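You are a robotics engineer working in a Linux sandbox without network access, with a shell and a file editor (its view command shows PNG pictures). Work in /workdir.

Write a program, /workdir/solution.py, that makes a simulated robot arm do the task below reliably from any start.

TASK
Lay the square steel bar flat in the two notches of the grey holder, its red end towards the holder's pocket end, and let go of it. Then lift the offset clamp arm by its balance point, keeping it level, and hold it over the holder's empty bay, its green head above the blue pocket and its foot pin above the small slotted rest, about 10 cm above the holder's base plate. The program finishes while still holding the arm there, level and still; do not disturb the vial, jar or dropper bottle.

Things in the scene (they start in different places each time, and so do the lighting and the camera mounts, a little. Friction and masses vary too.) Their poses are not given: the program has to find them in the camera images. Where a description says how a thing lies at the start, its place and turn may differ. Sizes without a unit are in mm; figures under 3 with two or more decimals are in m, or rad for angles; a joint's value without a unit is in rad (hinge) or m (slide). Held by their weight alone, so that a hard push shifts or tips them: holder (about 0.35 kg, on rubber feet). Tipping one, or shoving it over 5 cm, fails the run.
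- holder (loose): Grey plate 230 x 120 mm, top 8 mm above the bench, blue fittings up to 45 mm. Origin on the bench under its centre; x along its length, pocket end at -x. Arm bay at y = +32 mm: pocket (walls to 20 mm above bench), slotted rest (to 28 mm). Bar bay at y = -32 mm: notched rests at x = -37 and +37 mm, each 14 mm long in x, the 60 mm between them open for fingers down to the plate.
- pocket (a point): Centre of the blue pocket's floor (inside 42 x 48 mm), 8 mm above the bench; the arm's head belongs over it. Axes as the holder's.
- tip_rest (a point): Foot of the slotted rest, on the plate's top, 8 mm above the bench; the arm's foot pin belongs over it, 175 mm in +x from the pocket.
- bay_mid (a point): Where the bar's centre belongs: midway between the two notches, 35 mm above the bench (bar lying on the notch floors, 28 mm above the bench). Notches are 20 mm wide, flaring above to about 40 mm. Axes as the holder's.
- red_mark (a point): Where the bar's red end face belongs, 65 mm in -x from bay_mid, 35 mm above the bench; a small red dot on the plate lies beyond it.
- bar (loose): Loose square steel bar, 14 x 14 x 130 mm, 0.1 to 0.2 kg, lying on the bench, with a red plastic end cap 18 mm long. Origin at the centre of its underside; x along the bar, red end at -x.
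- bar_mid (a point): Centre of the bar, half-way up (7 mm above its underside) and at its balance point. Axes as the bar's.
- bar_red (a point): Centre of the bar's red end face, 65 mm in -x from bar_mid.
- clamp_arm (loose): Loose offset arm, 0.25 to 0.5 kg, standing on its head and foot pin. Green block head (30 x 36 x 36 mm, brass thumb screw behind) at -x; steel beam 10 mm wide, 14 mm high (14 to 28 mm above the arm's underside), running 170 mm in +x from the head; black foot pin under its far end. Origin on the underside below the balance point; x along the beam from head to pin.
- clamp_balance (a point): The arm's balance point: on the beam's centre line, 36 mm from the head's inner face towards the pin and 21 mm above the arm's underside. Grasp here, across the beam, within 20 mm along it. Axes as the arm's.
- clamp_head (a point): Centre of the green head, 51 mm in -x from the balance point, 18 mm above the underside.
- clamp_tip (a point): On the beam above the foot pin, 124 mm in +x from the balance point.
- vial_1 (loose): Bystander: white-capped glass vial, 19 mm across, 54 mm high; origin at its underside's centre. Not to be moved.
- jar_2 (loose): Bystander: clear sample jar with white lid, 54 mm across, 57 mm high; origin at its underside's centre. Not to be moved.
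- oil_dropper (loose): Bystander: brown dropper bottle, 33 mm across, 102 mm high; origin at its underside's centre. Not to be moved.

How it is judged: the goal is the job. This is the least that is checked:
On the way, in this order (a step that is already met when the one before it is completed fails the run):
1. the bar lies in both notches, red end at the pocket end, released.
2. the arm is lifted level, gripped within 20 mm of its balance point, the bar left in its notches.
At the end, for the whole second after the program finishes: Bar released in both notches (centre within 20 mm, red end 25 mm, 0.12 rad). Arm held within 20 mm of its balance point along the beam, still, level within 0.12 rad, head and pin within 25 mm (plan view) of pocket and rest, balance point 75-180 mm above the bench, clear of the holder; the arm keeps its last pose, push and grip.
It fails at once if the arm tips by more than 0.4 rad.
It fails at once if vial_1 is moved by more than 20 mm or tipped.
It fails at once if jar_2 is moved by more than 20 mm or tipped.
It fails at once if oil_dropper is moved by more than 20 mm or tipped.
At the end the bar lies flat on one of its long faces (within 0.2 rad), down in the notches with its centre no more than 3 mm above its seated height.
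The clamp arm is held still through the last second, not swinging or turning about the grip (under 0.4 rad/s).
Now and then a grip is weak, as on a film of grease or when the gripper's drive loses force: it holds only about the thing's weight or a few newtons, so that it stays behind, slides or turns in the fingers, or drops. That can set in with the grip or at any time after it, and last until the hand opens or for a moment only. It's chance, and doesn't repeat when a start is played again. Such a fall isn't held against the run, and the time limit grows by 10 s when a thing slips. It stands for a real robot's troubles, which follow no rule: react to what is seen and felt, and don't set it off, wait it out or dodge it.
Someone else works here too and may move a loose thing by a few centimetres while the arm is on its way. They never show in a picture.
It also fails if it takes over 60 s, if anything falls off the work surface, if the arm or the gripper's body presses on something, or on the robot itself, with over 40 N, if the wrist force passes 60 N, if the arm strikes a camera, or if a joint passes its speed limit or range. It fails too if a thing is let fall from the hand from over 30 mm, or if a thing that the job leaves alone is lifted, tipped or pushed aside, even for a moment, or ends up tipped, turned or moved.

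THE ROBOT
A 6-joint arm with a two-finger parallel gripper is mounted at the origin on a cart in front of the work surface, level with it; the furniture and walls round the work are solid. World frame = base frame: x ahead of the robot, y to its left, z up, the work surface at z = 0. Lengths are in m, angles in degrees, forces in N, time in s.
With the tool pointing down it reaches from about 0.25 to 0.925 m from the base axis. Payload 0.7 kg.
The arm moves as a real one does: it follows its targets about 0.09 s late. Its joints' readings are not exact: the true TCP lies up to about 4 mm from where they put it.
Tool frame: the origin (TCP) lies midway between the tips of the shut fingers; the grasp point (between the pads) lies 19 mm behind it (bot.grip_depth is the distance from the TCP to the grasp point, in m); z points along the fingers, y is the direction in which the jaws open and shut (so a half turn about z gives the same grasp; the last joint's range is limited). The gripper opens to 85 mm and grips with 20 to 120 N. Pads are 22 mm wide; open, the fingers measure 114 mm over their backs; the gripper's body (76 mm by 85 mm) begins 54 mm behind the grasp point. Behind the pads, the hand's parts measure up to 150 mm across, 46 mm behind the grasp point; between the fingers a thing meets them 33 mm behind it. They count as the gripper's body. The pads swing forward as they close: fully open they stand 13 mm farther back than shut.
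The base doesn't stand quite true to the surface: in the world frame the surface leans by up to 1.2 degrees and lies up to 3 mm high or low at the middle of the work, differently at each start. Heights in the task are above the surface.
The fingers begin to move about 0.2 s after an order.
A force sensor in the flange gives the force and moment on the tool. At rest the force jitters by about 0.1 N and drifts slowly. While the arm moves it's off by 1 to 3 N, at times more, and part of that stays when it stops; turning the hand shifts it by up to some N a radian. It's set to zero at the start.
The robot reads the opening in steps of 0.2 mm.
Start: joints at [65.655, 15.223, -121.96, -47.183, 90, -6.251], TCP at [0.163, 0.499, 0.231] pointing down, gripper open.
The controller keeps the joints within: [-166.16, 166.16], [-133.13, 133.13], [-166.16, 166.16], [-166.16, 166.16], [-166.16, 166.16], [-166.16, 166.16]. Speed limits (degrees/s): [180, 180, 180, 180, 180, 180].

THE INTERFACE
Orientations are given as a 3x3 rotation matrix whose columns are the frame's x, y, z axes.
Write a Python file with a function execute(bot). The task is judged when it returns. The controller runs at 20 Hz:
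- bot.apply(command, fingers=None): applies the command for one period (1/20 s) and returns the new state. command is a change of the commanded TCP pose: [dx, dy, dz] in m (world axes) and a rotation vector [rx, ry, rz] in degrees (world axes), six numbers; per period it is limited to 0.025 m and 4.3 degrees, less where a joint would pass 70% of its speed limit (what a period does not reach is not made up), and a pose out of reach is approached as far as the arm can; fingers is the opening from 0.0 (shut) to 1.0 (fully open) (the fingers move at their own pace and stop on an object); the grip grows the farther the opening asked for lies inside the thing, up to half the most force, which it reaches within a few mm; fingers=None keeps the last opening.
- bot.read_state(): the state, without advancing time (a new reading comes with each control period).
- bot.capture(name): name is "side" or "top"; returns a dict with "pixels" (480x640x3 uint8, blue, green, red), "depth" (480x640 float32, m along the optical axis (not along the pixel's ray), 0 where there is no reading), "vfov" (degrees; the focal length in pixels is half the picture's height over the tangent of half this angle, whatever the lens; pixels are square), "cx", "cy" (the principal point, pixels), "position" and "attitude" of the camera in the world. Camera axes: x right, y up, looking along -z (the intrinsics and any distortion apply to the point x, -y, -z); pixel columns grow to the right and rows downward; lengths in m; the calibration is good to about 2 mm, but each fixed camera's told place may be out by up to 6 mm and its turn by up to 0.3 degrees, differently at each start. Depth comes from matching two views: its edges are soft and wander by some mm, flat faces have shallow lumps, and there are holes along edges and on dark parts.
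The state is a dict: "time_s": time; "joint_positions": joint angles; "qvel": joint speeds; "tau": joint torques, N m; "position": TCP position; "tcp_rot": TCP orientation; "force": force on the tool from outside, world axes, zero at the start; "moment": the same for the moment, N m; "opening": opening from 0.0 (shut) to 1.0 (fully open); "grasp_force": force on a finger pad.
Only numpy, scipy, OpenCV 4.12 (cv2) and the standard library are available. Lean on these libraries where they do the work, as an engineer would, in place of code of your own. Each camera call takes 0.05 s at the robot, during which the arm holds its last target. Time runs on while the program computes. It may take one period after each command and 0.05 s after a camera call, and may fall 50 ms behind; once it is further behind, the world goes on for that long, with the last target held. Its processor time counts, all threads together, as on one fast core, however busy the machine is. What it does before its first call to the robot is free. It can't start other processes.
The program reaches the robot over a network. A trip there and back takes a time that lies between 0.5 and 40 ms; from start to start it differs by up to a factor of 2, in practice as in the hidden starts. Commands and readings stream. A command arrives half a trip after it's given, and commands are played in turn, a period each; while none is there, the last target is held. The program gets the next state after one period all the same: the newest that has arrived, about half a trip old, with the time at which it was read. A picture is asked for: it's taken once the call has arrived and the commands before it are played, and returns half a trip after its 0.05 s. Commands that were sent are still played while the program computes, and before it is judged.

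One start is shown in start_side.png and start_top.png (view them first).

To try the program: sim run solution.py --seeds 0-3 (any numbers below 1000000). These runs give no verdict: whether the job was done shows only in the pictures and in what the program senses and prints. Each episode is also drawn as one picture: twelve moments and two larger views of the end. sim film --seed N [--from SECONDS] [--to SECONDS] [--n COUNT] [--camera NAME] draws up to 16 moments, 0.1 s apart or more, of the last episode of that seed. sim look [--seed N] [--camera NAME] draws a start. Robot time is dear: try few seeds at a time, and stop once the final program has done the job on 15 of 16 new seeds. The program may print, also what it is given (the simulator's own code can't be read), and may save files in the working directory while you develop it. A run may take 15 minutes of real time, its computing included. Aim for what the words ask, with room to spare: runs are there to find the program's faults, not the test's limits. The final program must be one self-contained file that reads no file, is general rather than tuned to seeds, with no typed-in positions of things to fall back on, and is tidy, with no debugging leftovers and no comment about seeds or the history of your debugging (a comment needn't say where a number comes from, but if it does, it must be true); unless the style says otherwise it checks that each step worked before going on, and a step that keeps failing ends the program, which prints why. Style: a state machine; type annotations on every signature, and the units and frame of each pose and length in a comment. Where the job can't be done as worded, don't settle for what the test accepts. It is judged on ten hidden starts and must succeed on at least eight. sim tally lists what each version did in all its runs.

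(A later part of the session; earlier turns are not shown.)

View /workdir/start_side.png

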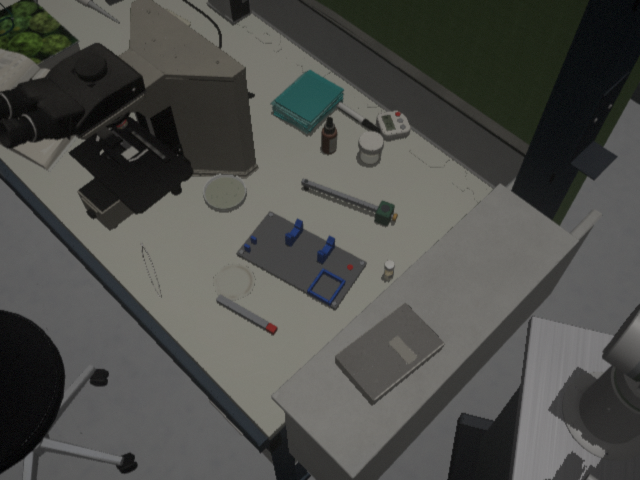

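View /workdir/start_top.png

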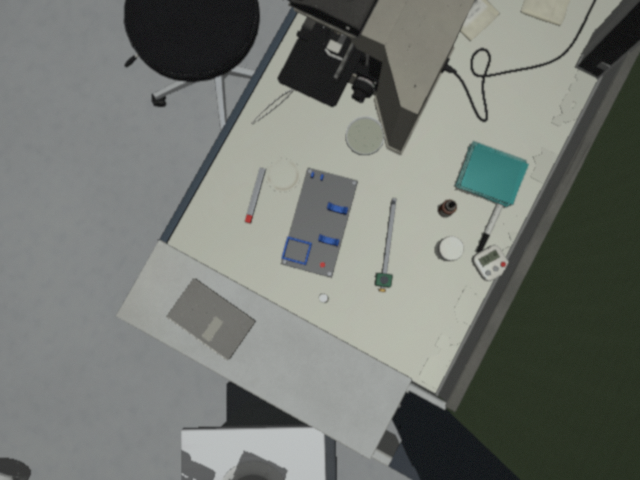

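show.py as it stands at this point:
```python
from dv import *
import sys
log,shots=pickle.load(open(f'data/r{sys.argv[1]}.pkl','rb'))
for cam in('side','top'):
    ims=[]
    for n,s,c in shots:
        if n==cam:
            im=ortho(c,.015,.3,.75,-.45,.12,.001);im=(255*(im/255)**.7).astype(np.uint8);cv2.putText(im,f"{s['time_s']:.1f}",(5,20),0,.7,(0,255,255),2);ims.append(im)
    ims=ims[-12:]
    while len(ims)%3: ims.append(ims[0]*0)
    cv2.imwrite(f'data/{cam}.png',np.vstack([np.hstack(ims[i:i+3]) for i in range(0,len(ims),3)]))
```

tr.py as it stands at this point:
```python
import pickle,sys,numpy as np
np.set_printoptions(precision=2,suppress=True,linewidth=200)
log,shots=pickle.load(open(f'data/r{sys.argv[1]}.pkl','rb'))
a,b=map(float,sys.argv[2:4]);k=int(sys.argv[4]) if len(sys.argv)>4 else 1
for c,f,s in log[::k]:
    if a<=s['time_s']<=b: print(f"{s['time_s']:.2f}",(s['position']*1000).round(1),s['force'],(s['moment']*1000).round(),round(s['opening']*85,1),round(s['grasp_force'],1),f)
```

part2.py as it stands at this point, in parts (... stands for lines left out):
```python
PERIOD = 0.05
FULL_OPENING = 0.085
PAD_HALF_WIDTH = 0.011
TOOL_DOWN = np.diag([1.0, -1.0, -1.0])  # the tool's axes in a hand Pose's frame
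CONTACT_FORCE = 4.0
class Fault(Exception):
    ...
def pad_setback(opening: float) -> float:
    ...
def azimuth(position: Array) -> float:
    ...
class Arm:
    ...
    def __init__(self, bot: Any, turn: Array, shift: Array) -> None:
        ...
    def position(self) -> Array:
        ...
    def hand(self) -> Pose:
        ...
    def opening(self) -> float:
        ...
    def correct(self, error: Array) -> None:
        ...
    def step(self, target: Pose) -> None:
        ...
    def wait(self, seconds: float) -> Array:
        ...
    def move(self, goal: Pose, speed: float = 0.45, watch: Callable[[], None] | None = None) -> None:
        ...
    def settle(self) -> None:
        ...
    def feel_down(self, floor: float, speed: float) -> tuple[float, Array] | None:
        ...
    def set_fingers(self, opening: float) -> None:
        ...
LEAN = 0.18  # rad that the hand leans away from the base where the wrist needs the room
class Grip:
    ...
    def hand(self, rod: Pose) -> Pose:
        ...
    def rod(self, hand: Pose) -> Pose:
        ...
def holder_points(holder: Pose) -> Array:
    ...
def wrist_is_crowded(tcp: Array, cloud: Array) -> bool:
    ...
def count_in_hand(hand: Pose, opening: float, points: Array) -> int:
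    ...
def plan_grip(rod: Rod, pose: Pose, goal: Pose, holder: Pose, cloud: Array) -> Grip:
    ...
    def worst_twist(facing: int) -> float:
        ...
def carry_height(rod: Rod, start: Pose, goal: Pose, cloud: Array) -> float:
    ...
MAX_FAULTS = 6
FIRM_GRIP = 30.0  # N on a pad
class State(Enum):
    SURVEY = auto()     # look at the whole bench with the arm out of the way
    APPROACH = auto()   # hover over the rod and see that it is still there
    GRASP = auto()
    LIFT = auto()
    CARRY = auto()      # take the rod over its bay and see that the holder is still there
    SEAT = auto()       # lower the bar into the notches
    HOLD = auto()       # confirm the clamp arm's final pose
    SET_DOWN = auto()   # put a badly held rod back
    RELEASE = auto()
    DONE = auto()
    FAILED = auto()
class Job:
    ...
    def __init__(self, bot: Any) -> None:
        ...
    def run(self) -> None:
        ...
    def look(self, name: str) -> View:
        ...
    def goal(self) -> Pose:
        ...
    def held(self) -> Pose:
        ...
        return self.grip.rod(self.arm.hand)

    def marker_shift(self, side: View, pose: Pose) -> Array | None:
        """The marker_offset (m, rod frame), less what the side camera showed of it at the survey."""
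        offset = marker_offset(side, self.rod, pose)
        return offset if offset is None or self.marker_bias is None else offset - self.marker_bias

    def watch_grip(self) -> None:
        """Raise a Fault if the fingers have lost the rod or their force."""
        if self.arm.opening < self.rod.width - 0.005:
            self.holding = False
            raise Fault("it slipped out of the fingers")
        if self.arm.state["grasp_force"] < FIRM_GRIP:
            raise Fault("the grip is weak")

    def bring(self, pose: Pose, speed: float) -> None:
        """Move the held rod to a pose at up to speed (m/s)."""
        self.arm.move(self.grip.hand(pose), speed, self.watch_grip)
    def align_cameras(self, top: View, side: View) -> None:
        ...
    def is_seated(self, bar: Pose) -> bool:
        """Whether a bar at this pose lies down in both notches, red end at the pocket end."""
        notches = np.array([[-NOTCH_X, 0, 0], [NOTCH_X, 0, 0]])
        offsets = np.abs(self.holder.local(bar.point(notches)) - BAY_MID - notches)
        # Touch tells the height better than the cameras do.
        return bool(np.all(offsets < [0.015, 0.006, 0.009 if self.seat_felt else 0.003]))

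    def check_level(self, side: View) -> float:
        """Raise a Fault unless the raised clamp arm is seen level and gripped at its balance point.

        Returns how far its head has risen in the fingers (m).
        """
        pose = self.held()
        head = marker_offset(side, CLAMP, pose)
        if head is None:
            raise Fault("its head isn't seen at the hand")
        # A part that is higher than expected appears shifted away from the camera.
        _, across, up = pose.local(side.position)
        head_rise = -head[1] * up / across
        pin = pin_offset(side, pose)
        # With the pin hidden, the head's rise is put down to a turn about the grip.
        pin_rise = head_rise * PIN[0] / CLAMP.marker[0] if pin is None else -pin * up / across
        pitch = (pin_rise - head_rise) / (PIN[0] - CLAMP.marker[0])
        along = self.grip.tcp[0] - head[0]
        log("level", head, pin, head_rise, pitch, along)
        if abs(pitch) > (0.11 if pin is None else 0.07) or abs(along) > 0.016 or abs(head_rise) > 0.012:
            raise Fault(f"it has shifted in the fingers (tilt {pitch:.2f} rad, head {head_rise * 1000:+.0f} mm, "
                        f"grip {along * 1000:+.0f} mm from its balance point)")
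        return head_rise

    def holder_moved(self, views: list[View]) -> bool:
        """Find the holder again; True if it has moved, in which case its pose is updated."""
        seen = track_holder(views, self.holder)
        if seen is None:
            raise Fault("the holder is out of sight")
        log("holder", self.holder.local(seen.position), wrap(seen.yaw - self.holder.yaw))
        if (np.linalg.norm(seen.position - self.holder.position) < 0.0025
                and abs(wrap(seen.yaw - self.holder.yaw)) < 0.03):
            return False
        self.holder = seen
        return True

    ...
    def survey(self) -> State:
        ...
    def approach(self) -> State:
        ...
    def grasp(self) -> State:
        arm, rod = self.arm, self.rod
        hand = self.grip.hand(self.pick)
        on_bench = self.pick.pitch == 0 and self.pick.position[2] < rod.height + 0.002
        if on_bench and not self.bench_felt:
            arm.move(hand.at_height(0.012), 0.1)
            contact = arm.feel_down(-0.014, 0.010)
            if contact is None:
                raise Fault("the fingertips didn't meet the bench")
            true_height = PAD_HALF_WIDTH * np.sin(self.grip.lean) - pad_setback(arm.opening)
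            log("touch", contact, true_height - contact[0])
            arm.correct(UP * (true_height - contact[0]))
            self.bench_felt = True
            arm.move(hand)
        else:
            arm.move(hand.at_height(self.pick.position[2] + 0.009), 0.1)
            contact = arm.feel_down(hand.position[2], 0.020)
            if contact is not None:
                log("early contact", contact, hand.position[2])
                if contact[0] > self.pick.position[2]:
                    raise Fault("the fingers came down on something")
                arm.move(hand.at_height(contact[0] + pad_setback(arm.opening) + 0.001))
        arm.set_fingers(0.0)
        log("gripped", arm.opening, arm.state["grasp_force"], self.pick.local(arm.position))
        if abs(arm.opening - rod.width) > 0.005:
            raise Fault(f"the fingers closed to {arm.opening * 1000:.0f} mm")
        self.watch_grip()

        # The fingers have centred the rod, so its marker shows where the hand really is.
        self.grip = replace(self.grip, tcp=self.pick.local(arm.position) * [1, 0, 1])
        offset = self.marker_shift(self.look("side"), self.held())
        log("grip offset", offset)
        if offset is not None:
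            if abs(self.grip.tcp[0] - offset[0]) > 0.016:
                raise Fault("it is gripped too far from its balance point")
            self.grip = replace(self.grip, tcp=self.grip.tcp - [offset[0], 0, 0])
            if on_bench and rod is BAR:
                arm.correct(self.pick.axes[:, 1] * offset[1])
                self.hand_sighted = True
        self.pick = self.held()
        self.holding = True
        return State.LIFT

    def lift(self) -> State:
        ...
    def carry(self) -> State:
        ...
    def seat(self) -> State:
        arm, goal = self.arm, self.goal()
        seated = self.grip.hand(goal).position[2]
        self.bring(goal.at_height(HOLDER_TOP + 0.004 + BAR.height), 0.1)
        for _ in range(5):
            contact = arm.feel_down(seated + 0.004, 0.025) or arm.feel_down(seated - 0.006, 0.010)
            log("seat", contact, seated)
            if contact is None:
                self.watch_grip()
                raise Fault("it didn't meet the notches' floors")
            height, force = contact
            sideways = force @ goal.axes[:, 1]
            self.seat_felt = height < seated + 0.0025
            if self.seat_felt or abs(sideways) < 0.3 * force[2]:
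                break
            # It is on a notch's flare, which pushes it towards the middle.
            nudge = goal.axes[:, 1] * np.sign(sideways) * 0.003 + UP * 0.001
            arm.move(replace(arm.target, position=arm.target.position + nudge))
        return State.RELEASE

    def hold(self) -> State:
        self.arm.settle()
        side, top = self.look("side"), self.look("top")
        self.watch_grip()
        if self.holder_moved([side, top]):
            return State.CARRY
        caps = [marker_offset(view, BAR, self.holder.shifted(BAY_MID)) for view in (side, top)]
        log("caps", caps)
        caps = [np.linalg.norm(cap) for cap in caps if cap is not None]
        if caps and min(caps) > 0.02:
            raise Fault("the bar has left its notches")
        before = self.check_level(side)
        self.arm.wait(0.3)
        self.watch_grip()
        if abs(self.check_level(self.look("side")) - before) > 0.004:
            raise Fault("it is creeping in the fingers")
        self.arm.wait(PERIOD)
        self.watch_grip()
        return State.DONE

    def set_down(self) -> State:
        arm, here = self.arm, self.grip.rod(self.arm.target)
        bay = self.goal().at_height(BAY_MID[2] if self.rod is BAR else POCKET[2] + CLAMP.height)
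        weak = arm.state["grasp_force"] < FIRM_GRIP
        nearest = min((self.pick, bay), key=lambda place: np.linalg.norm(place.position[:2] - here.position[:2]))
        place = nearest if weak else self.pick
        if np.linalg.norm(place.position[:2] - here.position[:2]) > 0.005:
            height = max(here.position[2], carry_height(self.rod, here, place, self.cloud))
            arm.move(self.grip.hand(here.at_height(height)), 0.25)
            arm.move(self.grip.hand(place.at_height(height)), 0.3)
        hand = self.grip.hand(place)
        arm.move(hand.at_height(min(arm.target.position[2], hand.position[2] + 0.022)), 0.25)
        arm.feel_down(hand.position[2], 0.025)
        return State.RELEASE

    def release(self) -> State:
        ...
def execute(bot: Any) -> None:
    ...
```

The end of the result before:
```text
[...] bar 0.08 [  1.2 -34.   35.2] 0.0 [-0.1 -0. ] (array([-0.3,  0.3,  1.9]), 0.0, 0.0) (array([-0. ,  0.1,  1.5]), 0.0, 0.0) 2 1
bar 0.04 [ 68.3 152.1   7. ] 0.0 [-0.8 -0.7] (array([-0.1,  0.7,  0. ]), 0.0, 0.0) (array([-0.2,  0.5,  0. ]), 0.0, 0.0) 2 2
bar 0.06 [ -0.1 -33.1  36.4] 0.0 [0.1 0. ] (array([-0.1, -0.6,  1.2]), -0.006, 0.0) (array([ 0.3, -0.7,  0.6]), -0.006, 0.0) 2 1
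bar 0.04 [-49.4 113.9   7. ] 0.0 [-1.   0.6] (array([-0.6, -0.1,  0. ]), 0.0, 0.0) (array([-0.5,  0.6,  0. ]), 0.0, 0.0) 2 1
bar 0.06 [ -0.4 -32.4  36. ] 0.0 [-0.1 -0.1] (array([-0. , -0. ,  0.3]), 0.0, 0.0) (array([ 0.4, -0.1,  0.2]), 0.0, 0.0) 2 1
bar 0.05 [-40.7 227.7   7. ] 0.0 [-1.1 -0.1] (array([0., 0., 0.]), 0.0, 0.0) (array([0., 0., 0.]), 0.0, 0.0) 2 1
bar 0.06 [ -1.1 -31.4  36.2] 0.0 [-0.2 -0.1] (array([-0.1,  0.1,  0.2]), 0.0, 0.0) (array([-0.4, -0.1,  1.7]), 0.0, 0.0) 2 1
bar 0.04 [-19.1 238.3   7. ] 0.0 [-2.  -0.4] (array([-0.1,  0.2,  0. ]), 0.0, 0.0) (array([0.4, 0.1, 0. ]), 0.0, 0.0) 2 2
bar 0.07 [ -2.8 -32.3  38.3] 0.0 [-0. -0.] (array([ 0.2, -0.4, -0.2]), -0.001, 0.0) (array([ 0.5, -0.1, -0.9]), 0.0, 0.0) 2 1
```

```bash
cd /workdir; python3 - <<'E'
s=open('part2.py').read()
s=s.replace('''    def watch_grip(self) -> None:
        """Raise a Fault if the fingers have lost the rod or their force."""
        if self.arm.opening < self.rod.width - 0.005:
            self.holding = False
            raise Fault("it slipped out of the fingers")
''','''    def watch_loss(self) -> None:
        """Raise a Fault if the fingers have lost the rod."""
        if self.arm.opening < self.rod.width - 0.005:
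            self.holding = False
            raise Fault("it slipped out of the fingers")

    def watch_grip(self) -> None:
        """Raise a Fault if the fingers have lost the rod or their force."""
        self.watch_loss()
''')
s=s.replace("here.at_height(height)), 0.25)","here.at_height(height)), 0.25, self.watch_loss)").replace("place.at_height(height)), 0.3)","place.at_height(height)), 0.3, self.watch_loss)").replace("hand.position[2] + 0.022)), 0.25)","hand.position[2] + 0.022)), 0.2, self.watch_loss)")
s=s.replace('''            if contact is None:
                self.watch_grip()
''','''            self.watch_loss()
            if contact is None:
''')
a=s.index("    def check_level");b=s.index("    def holder_moved")
s=s[:a]+'''    def check_level(self, side: View) -> float | None:
        """Raise a Fault unless the raised clamp arm is seen level and gripped at its balance point.

        Returns how far its head has risen in the fingers (m), if the head is seen.
        """
        pose = self.held()
        head, pin = marker_offset(side, CLAMP, pose), pin_offset(side, pose)
        # A part that is higher than expected appears shifted away from the camera.
        _, across, up = pose.local(side.position)
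        head_rise = None if head is None else -head[1] * up / across
        pin_rise = None if pin is None else -pin * up / across
        log("level", head, pin, head_rise, pin_rise)
        if head is None and pin is None:
            raise Fault("it isn't seen at the hand")
        if head is None:
            pitch, limit = pin_rise / PIN[0], 0.08
        elif pin is None:
            pitch, limit = head_rise / CLAMP.marker[0], 0.11
        else:
            pitch, limit = (pin_rise - head_rise) / (PIN[0] - CLAMP.marker[0]), 0.07
        if abs(pitch) > limit:
            raise Fault(f"it has turned {pitch:.2f} rad in the fingers")
        if head is not None and (abs(self.grip.tcp[0] - head[0]) > 0.016 or abs(head_rise) > 0.012):
            raise Fault("it has slid in the fingers")
        return head_rise

'''+s[b:]
s=s.replace('''        if abs(self.check_level(self.look("side")) - before) > 0.004:
''','''        after = self.check_level(self.look("side"))
        if before is not None and after is not None and abs(after - before) > 0.004:
''')
open('part2.py','w').write(s)
E
cat > inj.py <<'E'

# ---- trial-only fault injection: loosen the fingers once, some periods into a state
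_I={'n':None,'done':False}
_f=getattr(Job,INJ[1])
def _w(self):
    if self.rod.name==INJ[0] and not _I['done']: _I.update(n=-INJ[2],done=True,w=self.rod.width)
    return _f(self)
setattr(Job,INJ[1],_w)
_ap=_Rec.apply
def _a(s,c,fingers=None):
    if _I['n'] is not None:
        _I['n']+=1
        if 0<_I['n']<=INJ[3]: fingers=(_I['w']+.002)/.085
    st=_ap(s,c,fingers)
    if _I['n'] is not None and 0<_I['n']<=INJ[3]+8 and st['opening']*.085>_I['w']-.005: st=dict(st,grasp_force=60.)
    return st
_Rec.apply=_a
E
mk(){ cat part1.py part2.py rec.py > $1; echo "INJ=$2" >> $1; cat inj.py >> $1; }
mk i1.py "('bar','carry',13,4)"; mk i2.py "('clamp arm','carry',6,4)"; mk i3.py "('clamp arm','hold',0,4)"
sim run i1.py --seeds 13; sim run i2.py --seeds 14; sim run i3.py --seeds 15
```

```text
seed 13: ran (39.24 s, 0.42 s of it while the program computed)
  peaks (forces smoothed over 0.04 s; joint_speed as a share of its limit): {'wrist_N': 10.99, 'joint_speed': 0.33}; upsets: ['bar was moved 32 mm at 2.1 s']
  printed:
      [0.4] bar [666.4  90.5   7. ] y-0.268 p0.000 [-0.0033  0.2258 -0.028 ] [577.4 -81.7   0. ] y-0.494 p0.000
      [0.4] Grip(tcp=([ 0.    ,  0.    , -0.0025]), opening=0.044, facing=1, lean=0.18) 0.079
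      [3.8] hover [-0.     -0.0014  0.    ] [-0.0102 -0.0301  0.    ] 0.0988
    3.7 s, APPROACH, bar: it seems to have been moved
      [6.1] bar [649.4  63.9   7. ] y-0.262 p0.000 [-0.0056  0.1943 -0.028 ] [577.4 -81.7   0. ] y-0.494 p0.000
      [6.1] Grip(tcp=([ 0.    ,  0.    , -0.0025]), opening=0.044, facing=1, lean=0.18) 0.079
      [8.6] hover [-0.0001 -0.0013  0.    ] [-0.0009  0.      0.    ] 0.6618
      [9.1] low [-0.0006 -0.      0.    ]
      [10.9] touch ((0.0005435580714220119), ([-3.6849,  0.2718,  6.6785])) -0.0012
      [11.6] gripped 0.012 62.7099 [-0.0003 -0.     -0.0027]
      [11.7] grip offset [-0.0009  0.0004  0.    ]
    13.6 s, CARRY, bar: it slipped out of the fingers
      [16.9] bar [579.7 -80.2  23. ] y-0.506 p-0.084 [ 0.0013  0.035  -0.012 ] [577.1 -82.2   0. ] y-0.491 p0.000
      [16.9] Grip(tcp=([ 0.    ,  0.    , -0.0025]), opening=0.044, facing=1, lean=0.18) 0.079
      [19.5] hover [-0.0001 -0.     -0.    ] [-0.0002  0.0002 -0.    ] 0.6222
      [20.0] low [-0.0003  0.0002 -0.    ]
      [21.7] gripped 0.0117 61.135 [ 0.0001  0.0003 -0.0021]
      [21.8] grip offset [ 0.0001 -0.0005  0.    ]
      [23.4] holder [ 0. -0.  0.] -0.0001
      [23.4] bay offset [-0.0002 -0.0002  0.    ]
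      [25.3] seat ((0.0348307479381518), ([-0.3527,  0.1573,  4.9902])) 0.0329
      [28.6] bar [ 562.2 -111.9   35.5] y-0.500 p0.000 [ 0.0008 -0.0011  0.0005] [577.1 -82.3   0. ] y-0.491 p0.000
      [28.6] clamp [ 530.8 -256.2   21. ] y-0.715 p0.000
      [28.6] Grip(tcp=([ 0.   ,  0.   , -0.013]), opening=0.04, facing=1, lean=0.0) 0.093
      [31.7] hover [0.0002 0.0003 0.    ] [-0.0005 -0.0001  0.    ] 0.7845
      [32.1] low [0.0002 0.0005 0.    ]
      [34.3] gripped 0.0085 61.2818 [-0.0008  0.0001 -0.013 ]
      [34.4] grip offset [ 0.     -0.0018  0.    ]
      [35.4] level [ 0.0006 -0.0016  0.    ] -0.001 0.0035 0.0022
      [37.5] holder [ 0.0002 -0.0002  0.    ] 0.001
      [37.5] caps [([ 0.0008, -0.001 , -0.    ]), ([ 0.0008, -0.0006, -0.    ])]
      [37.5] level [ 0.0008 -0.0006  0.    ] 0.0 0.0015 -0.0
      [37.9] level [ 0.0008 -0.0006 -0.    ] 0.0 0.0015 -0.0
    Done.
    record 3174
seed 13 drawn, picture: /workdir/pics/film_18_13.png
1 run
seed 14: ran (38.12 s, 0.53 s of it while the program computed)
  peaks (forces smoothed over 0.04 s; joint_speed as a share of its limit): {'wrist_N': 14.8, 'joint_speed': 0.37}
  printed:
      [0.4] bar [706.1 -17.    7. ] y-0.587 p0.000 [ 0.0877  0.2607 -0.028 ] [ 565.  -217.3    0. ] y-0.248 p0.000
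      [0.4] Grip(tcp=([ 0.    ,  0.    , -0.0045]), opening=0.044, facing=1, lean=0.0) 0.079
      [4.2] hover [ 0.0012 -0.      0.    ] [-0.0001  0.0001  0.    ] 0.849
      [4.6] low [-0.0006 -0.      0.    ]
      [6.4] touch ((0.0007477229874601719), ([-8.0235,  0.8218,  9.999 ])) -0.0033
      [7.2] gripped 0.012 62.8025 [ 0.0008  0.0003 -0.0039]
      [7.2] grip offset [-0.0005  0.0018  0.    ]
      [10.4] holder [-0.0001 -0.0001  0.    ] -0.0032
      [10.4] bay offset [-0.0004 -0.0034 -0.    ]
      [12.5] seat ((0.030694065527754832), ([-1.0769,  0.8264,  4.2814])) 0.0311
      [16.3] bar [ 557.6 -246.7   36.7] y-0.249 p0.000 [0.     0.0017 0.0017] [ 565.  -217.3    0. ] y-0.248 p0.000
      [16.3] clamp [ 444.3 -380.6   21. ] y-0.321 p0.000
      [16.3] Grip(tcp=([-0.012,  0.   , -0.011]), opening=0.024, facing=1, lean=0.18) 0.093
      [19.7] hover [0.     0.0014 0.    ] [-0.0001 -0.0003  0.    ] 0.8146
      [20.1] low [ 0.0001 -0.0002  0.    ]
      [21.6] early contact ((0.012519446884150184), ([0.041 , 0.5211, 7.7642])) 0.01
      [22.2] gripped 0.0082 64.2483 [-0.0119  0.0001 -0.0088]
      [22.2] grip offset [ 0.0001 -0.0006  0.    ]
      [23.2] level [-0.0001  0.0005 -0.    ] -0.0 -0.0007 0.0
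    24.0 s, CARRY, clamp arm: it slipped out of the fingers
      [27.5] bar [ 557.6 -246.7   36.7] y-0.249 p0.000 [0.     0.0017 0.0017] [ 565.  -217.3    0. ] y-0.248 p0.000
      [27.5] clamp [ 472.8 -329.5   21. ] y-0.391 p0.000
      [27.6] Grip(tcp=([ 0.   ,  0.   , -0.011]), opening=0.04, facing=1, lean=0.18) 0.093
      [30.9] hover [-0.0001  0.0008  0.    ] [-0.0001 -0.0009  0.    ] 0.9001
      [31.3] low [ 0.0004 -0.0005  0.    ]
      [33.5] gripped 0.0085 62.2707 [ 0.      0.0002 -0.0106]
      [33.5] grip offset [0.0005 0.0004 0.    ]
      [34.6] level [ 0.0002  0.0008 -0.    ] 0.001 -0.0011 -0.0014
      [36.4] holder [ 0.0006 -0.0011  0.    ] -0.0149
      [36.4] caps [None, ([ 0.0001,  0.0017, -0.    ])]
      [36.4] level [ 0.0002  0.0014 -0.    ] 0.001 -0.0024 -0.0017
      [36.8] level [0.0002 0.0014 0.    ] 0.001 -0.0024 -0.0017
    Done.
    record 6074
seed 14 drawn, picture: /workdir/pics/film_19_14.png
1 run
seed 15: ran (43.72 s, 0.68 s of it while the program computed)
  peaks (forces smoothed over 0.04 s; joint_speed as a share of its limit): {'wrist_N': 15.66, 'joint_speed': 0.34}
  printed:
      [0.4] bar [582.7  11.1   7. ] y-0.577 p0.000 [-0.1298  0.1984 -0.028 ] [ 600.8 -199.2    0. ] y-0.576 p0.000
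      [0.4] Grip(tcp=([ 0.    ,  0.    , -0.0025]), opening=0.044, facing=1, lean=0.18) 0.079
      [4.0] hover [ 0.0012 -0.0002  0.    ] None 0.6248
    3.9 s, APPROACH, bar: it seems to have been moved
      [6.2] bar [582.6  11.1   7. ] y-0.578 p0.000 [-0.1298  0.1984 -0.028 ] [ 600.8 -199.2    0. ] y-0.576 p0.000
      [6.2] Grip(tcp=([ 0.    ,  0.    , -0.0025]), opening=0.044, facing=1, lean=0.18) 0.079
      [8.6] hover [ 0.0012 -0.0002  0.    ] [0.0002 0.0006 0.    ] 0.6298
      [9.1] low [0.0003 0.0001 0.    ]
      [11.2] touch ((-0.0030339084308617877), ([-6.4779, -0.2467, 10.9338])) 0.0024
      [12.0] gripped 0.012 62.5115 [-0.0006  0.0003 -0.0026]
      [12.0] grip offset None
      [14.9] holder [ 0.0001 -0.0001  0.    ] -0.0056
      [14.9] bay offset [-0.0017  0.0004  0.    ]
      [17.0] seat ((0.03231088928223656), ([-1.1956, -0.6943,  5.8617])) 0.0324
      [20.7] bar [ 584.  -226.9   36.6] y-0.581 p0.000 [ 0.001  -0.0004  0.0016] [ 600.9 -199.2    0. ] y-0.576 p0.000
      [20.7] clamp [ 487.  -366.7   21. ] y-0.780 p0.000
      [20.8] Grip(tcp=([-0.012,  0.   , -0.011]), opening=0.04, facing=1, lean=0.18) 0.146
      [24.1] hover [-0.0011  0.0008  0.    ] [0.0004 0.0005 0.    ] 0.6933
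      [24.5] low [0.0004 0.0001 0.    ]
      [26.7] gripped 0.0085 62.2392 [-0.0121  0.0005 -0.0107]
      [26.8] grip offset [ 0.     -0.0009  0.    ]
      [28.4] level [-0.     -0.0008 -0.    ] -0.001 0.0015 0.0019
      [30.6] holder [0.0003 0.0001 0.    ] -0.0028
      [30.6] caps [None, ([ 0.0008, -0.0002, -0.    ])]
      [30.6] level [ 0.0006 -0.0002  0.    ] 0.0 0.0004 -0.0
    30.9 s, HOLD, clamp arm: it slipped out of the fingers
      [34.2] bar [ 584.  -227.    36.2] y-0.577 p0.000 [ 0.001  -0.0007  0.0012] [ 601.  -199.1    0. ] y-0.577 p0.000
      [34.3] clamp [ 595.2 -160.9   30.1] y-0.559 p0.000
      [34.3] Grip(tcp=([ 0.   ,  0.   , -0.013]), opening=0.04, facing=1, lean=0.0) 0.093
      [37.1] hover [0.0001 0.0001 0.    ] [0. 0. 0.] 0.8177
      [37.5] low [0. 0. 0.]
      [39.8] gripped 0.0087 60.6523 [-0.0008  0.0003 -0.013 ]
      [39.8] grip offset [ 0.     -0.0003  0.    ]
      [40.8] level [ 0.0008  0.0001 -0.    ] 0.0 -0.0003 -0.0
      [42.0] holder [0.0002 0.     0.    ] -0.0003
      [42.0] caps [None, ([ 0.0007, -0.001 , -0.    ])]
      [42.0] level [ 0.0001 -0.     -0.    ] -0.0 0.0 0.0
      [42.4] level [ 0.0004 -0.0002  0.    ] -0.0 0.0005 0.0
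    Done.
    record 2940
seed 15 drawn, picture: /workdir/pics/film_20_15.png
1 run
```

View /workdir/pics/film_19_14.png

View /workdir/pics/film_20_15.png

```bash
cd /workdir; sim tally; python3 show.py 6074; python3 tr.py 6074 20.2 22.4
```

View /workdir/data/top.png

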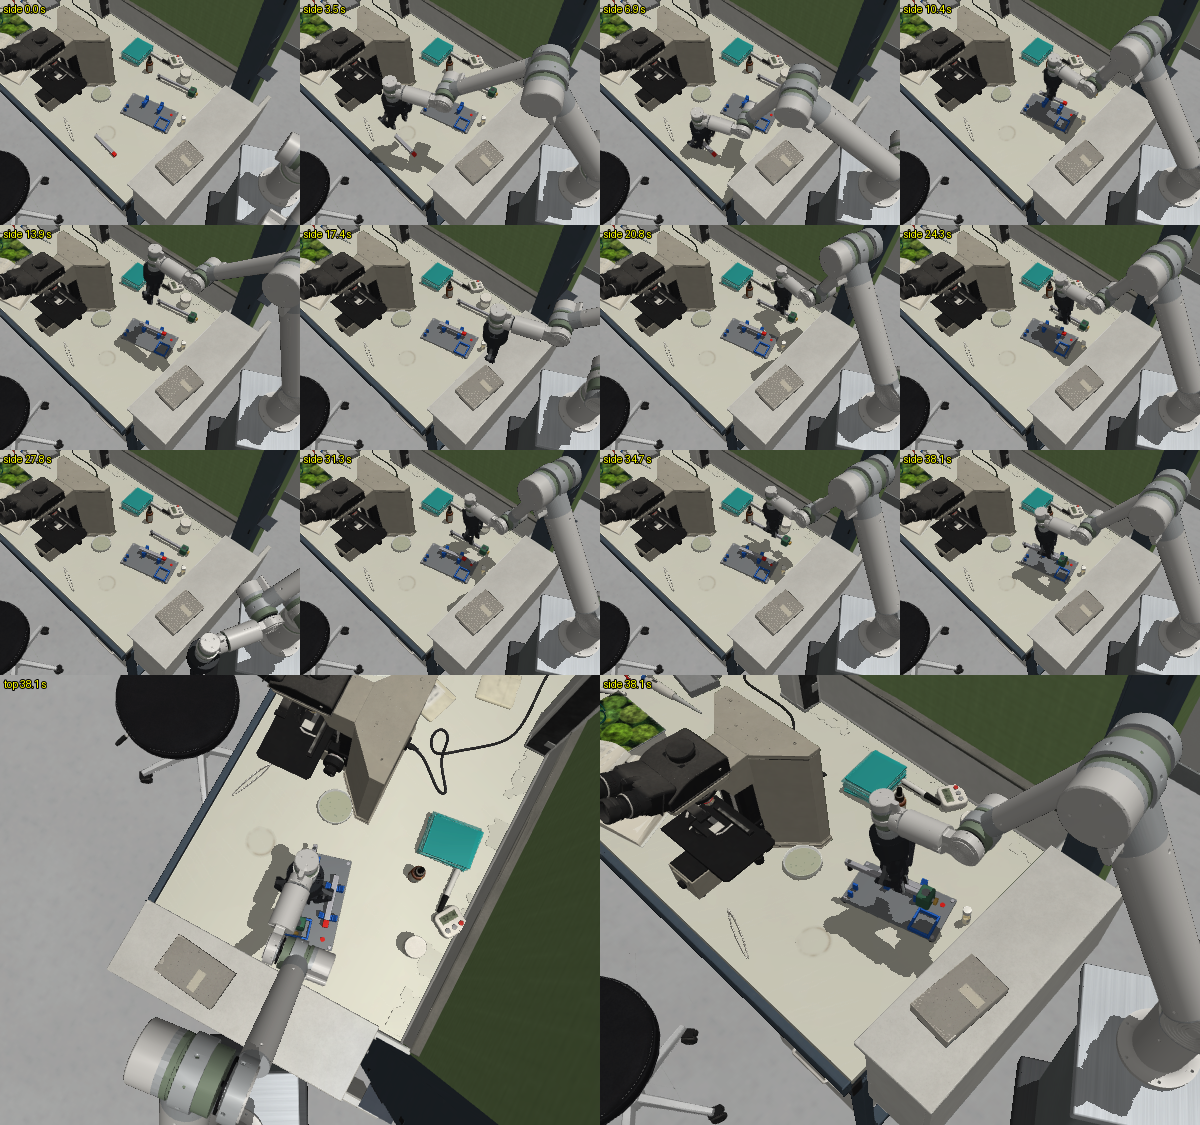

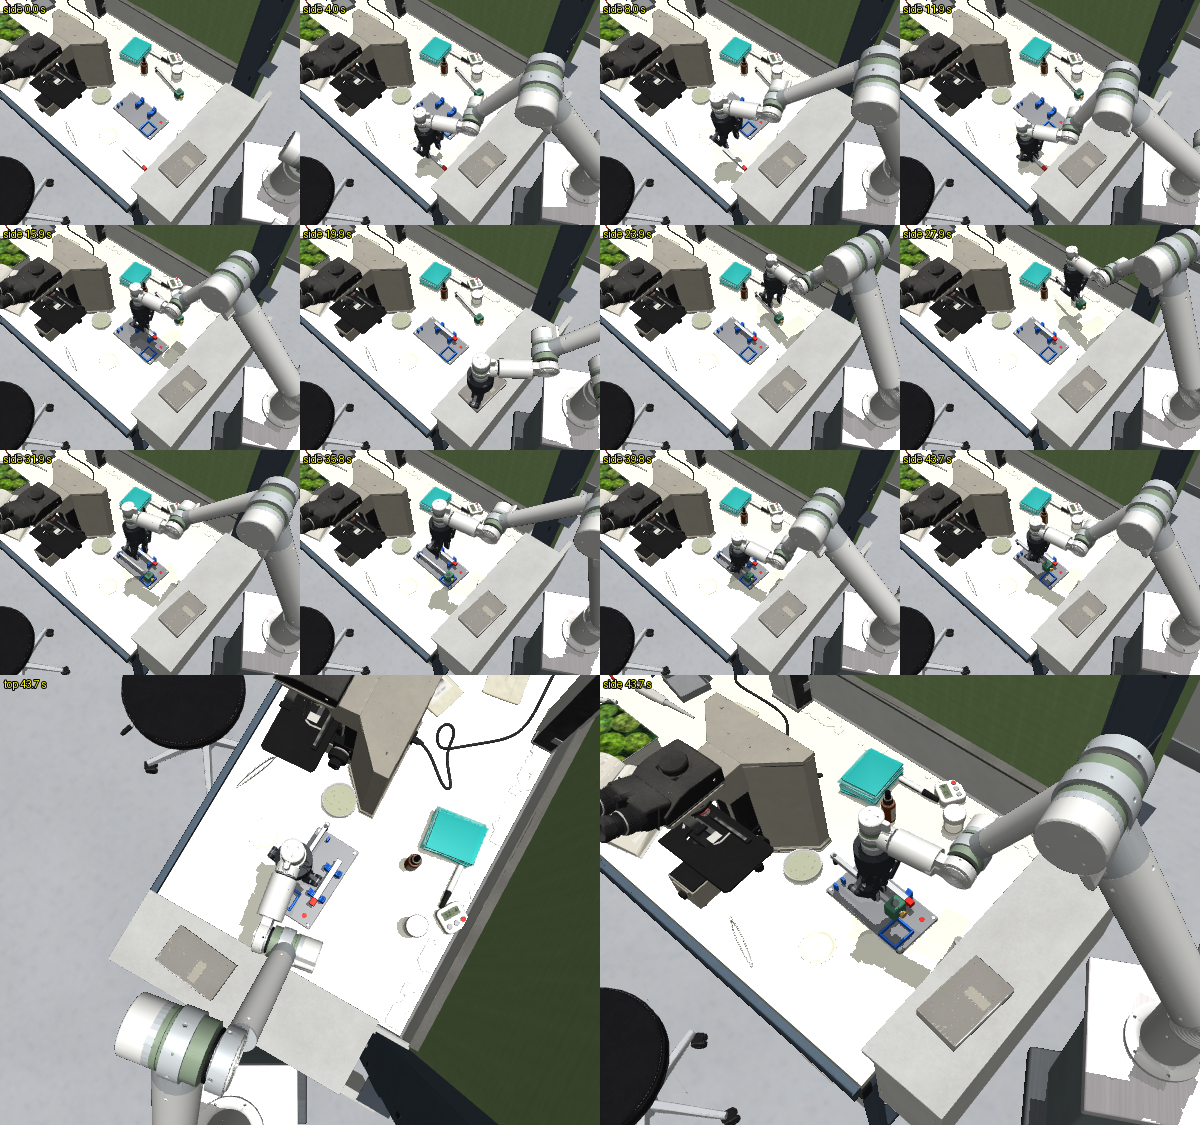

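```text
version 1, probe.py: 2 runs, on seeds 0-1; peak wrist force 0 N, highest fall 0 mm, largest shift of a thing to be left alone 1 mm
version 2, t.py: 1 runs, on seeds 0; peak wrist force 17 N, highest fall 0 mm, largest shift of a thing to be left alone 1 mm
version 3, t.py: 4 runs, on seeds 1-4; peak wrist force 17 N, highest fall 0 mm, largest shift of a thing to be left alone 0 mm
version 4, t.py: 4 runs, on seeds 4-7; peak wrist force 14 N, highest fall 0 mm, largest shift of a thing to be left alone 1 mm
version 5, t.py: 6 runs, on seeds 7-12; peak wrist force 15 N, highest fall 0 mm, largest shift of a thing to be left alone 0 mm
version 6, i1.py: 1 runs, on seeds 13; peak wrist force 11 N, highest fall 36 mm, largest shift of a thing to be left alone 0 mm
version 7, i2.py: 1 runs, on seeds 14; peak wrist force 15 N, highest fall 59 mm, largest shift of a thing to be left alone 1 mm
version 8, i3.py: 1 runs, on seeds 15; peak wrist force 16 N, highest fall 70 mm, largest shift of a thing to be left alone 0 mm
The program as it stands hasn't run.
20.21 [ 432.6 -374.5   42.4] [0.06 1.2  0.94] [ -53. -100.    5.] 24.0 0.0 0.2823529411764706
20.26 [ 433.  -374.9   39.9] [-0.43  0.7   0.52] [ -34. -117.   24.] 24.0 0.0 0.2823529411764706
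20.31 [ 433.  -374.9   36.3] [ 0.03  1.11 -0.68] [ -49. -142.   32.] 24.0 0.0 0.2823529411764706
20.36 [ 432.5 -374.4   33.1] [-0.03  0.95  0.03] [ -33. -115.   12.] 24.0 0.0 0.2823529411764706
20.41 [ 432.1 -374.    31.3] [-0.52  1.28 -0.34] [ -21. -123.   16.] 24.0 0.0 0.2823529411764706
20.46 [ 432.1 -374.    31. ] [-0.65  0.83 -0.28] [ -28. -123.   16.] 24.0 0.0 0.2823529411764706
20.51 [ 432.2 -374.1   31.1] [-0.52  0.93  0.16] [ -45. -113.   12.] 24.0 0.0 0.2823529411764706
20.56 [ 432.2 -374.1   31.1] [-0.3   1.17  0.33] [ -34. -122.   11.] 24.0 0.0 0.2823529411764706
20.61 [ 432.4 -374.3   31.2] [-0.19  0.82  0.55] [ -37. -104.    8.] 24.0 0.0 0.2823529411764706
20.66 [ 432.6 -374.5   30.9] [0.29 1.45 0.24] [ -40. -117.   11.] 24.0 0.0 0.2823529411764706
20.71 [ 432.7 -374.6   30.1] [0.36 1.45 0.47] [ -48. -104.   19.] 24.0 0.0 0.2823529411764706
20.76 [ 432.7 -374.6   29.1] [-0.74  1.31 -0.31] [ -49. -107.   10.] 24.0 0.0 0.2823529411764706
20.81 [ 432.6 -374.5   27.9] [-0.81  1.15 -0.07] [ -38. -114.   12.] 24.0 0.0 0.2823529411764706
20.86 [ 432.6 -374.5   26.8] [-0.18  1.07  0.31] [-36. -98.   1.] 24.0 0.0 0.2823529411764706
20.91 [ 432.6 -374.5   25.7] [ 0.02  0.71 -0.11] [ -17. -113.   12.] 24.0 0.0 0.2823529411764706
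20.96 [ 432.6 -374.5   24.6] [ 0.11  1.18 -0.61] [ -33. -105.   -4.] 24.0 0.0 0.2823529411764706
21.01 [ 432.6 -374.5   23.6] [-0.43  1.17  0.04] [ -28. -122.    8.] 24.0 0.0 0.2823529411764706
21.06 [ 432.6 -374.5   22.6] [0.02 0.82 0.61] [ -25. -119.    5.] 24.0 0.0 0.2823529411764706
21.11 [ 432.6 -374.5   21.5] [0.11 1.66 0.39] [ -21. -100.    7.] 24.0 0.0 0.2823529411764706
21.16 [ 432.6 -374.5   20.5] [-0.88  0.75 -0.14] [ -22. -105.    7.] 24.0 0.0 0.2823529411764706
21.21 [ 432.6 -374.5   19.5] [-0.64  1.77 -0.04] [ -30. -106.   15.] 24.0 0.0 0.2823529411764706
21.26 [ 432.6 -374.5   18.5] [-0.86  1.27 -0.13] [ -45. -113.    6.] 24.0 0.0 0.2823529411764706
21.31 [ 432.6 -374.5   17.5] [0.07 1.65 0.59] [ -45. -111.    9.] 24.0 0.0 0.2823529411764706
21.36 [ 432.6 -374.5   16.5] [-0.12  1.12  0.35] [ -33. -109.    1.] 24.0 0.0 0.2823529411764706
21.41 [ 432.6 -374.5   15.5] [ 0.26  1.16 -0.31] [ -32. -105.   11.] 24.0 0.0 0.2823529411764706
21.46 [ 432.6 -374.5   14.5] [0.11 0.88 0.18] [-39. -86.   8.] 24.0 0.0 0.2823529411764706
21.51 [ 432.8 -374.9   13.9] [-0.59  1.62  7.6 ] [-62. 183. -64.] 24.0 0.0 0.2823529411764706
21.56 [ 433.1 -375.4   13.7] [-1.24  2.36 10.49] [-127.  289.  -62.] 24.0 0.1 0.2823529411764706
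21.61 [ 433.2 -375.4   13.7] [-0.8   3.18  9.45] [-106.  235.  -50.] 24.0 0.1 0.2823529411764706
21.66 [ 433.2 -375.4   13.7] [-0.88  3.02  9.28] [-120.  226.  -57.] 24.0 0.1 0.2823529411764706
21.71 [ 433.  -375.2   13.7] [0.35 2.13 9.01] [-131.   85.  -31.] 24.0 0.1 0.0
21.76 [ 433.  -375.1   13.8] [0.45 2.22 8.68] [-122.   42.  -13.] 24.0 0.0 0.0
21.81 [ 432.9 -375.1   13.7] [0.98 2.23 9.17] [-120.   39.  -17.] 24.0 0.0 0.0
21.86 [ 432.9 -375.1   13.7] [0.6  2.11 9.06] [-128.   40.  -12.] 24.0 0.0 0.0
21.91 [ 432.8 -375.    13.7] [0.51 2.61 7.38] [-40.  41. -31.] 18.1 0.0 0.0
21.96 [ 432.6 -374.8   13.4] [0.04 1.02 0.48] [ -18. -124.    1.] 10.8 0.0 0.0
22.01 [ 432.7 -374.8   13.6] [0.79 0.4  6.48] [-155.  -95.   59.] 8.2 64.0 0.0
22.06 [ 432.7 -374.8   13.6] [0.49 0.59 8.11] [ 48. -53.  54.] 8.2 64.2 0.0
22.11 [ 432.7 -374.8   13.6] [0.34 0.69 7.76] [ -1. -30.  57.] 8.2 64.2 0.0
22.16 [ 432.7 -374.8   13.6] [0.49 0.45 7.8 ] [ 15. -29.  51.] 8.2 64.2 0.0
22.26 [ 432.7 -374.8   13.6] [0.37 0.28 7.89] [ 15. -32.  48.] 8.2 64.2 0.0
22.31 [ 432.5 -374.7   13.6] [ 0.87 -0.3   1.89] [-153. -269.   37.] 8.2 63.4 0.0
22.36 [ 431.8 -373.9   13.8] [-0.28  0.49 -3.66] [ -83. -314.   -9.] 8.2 62.7 0.0
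```

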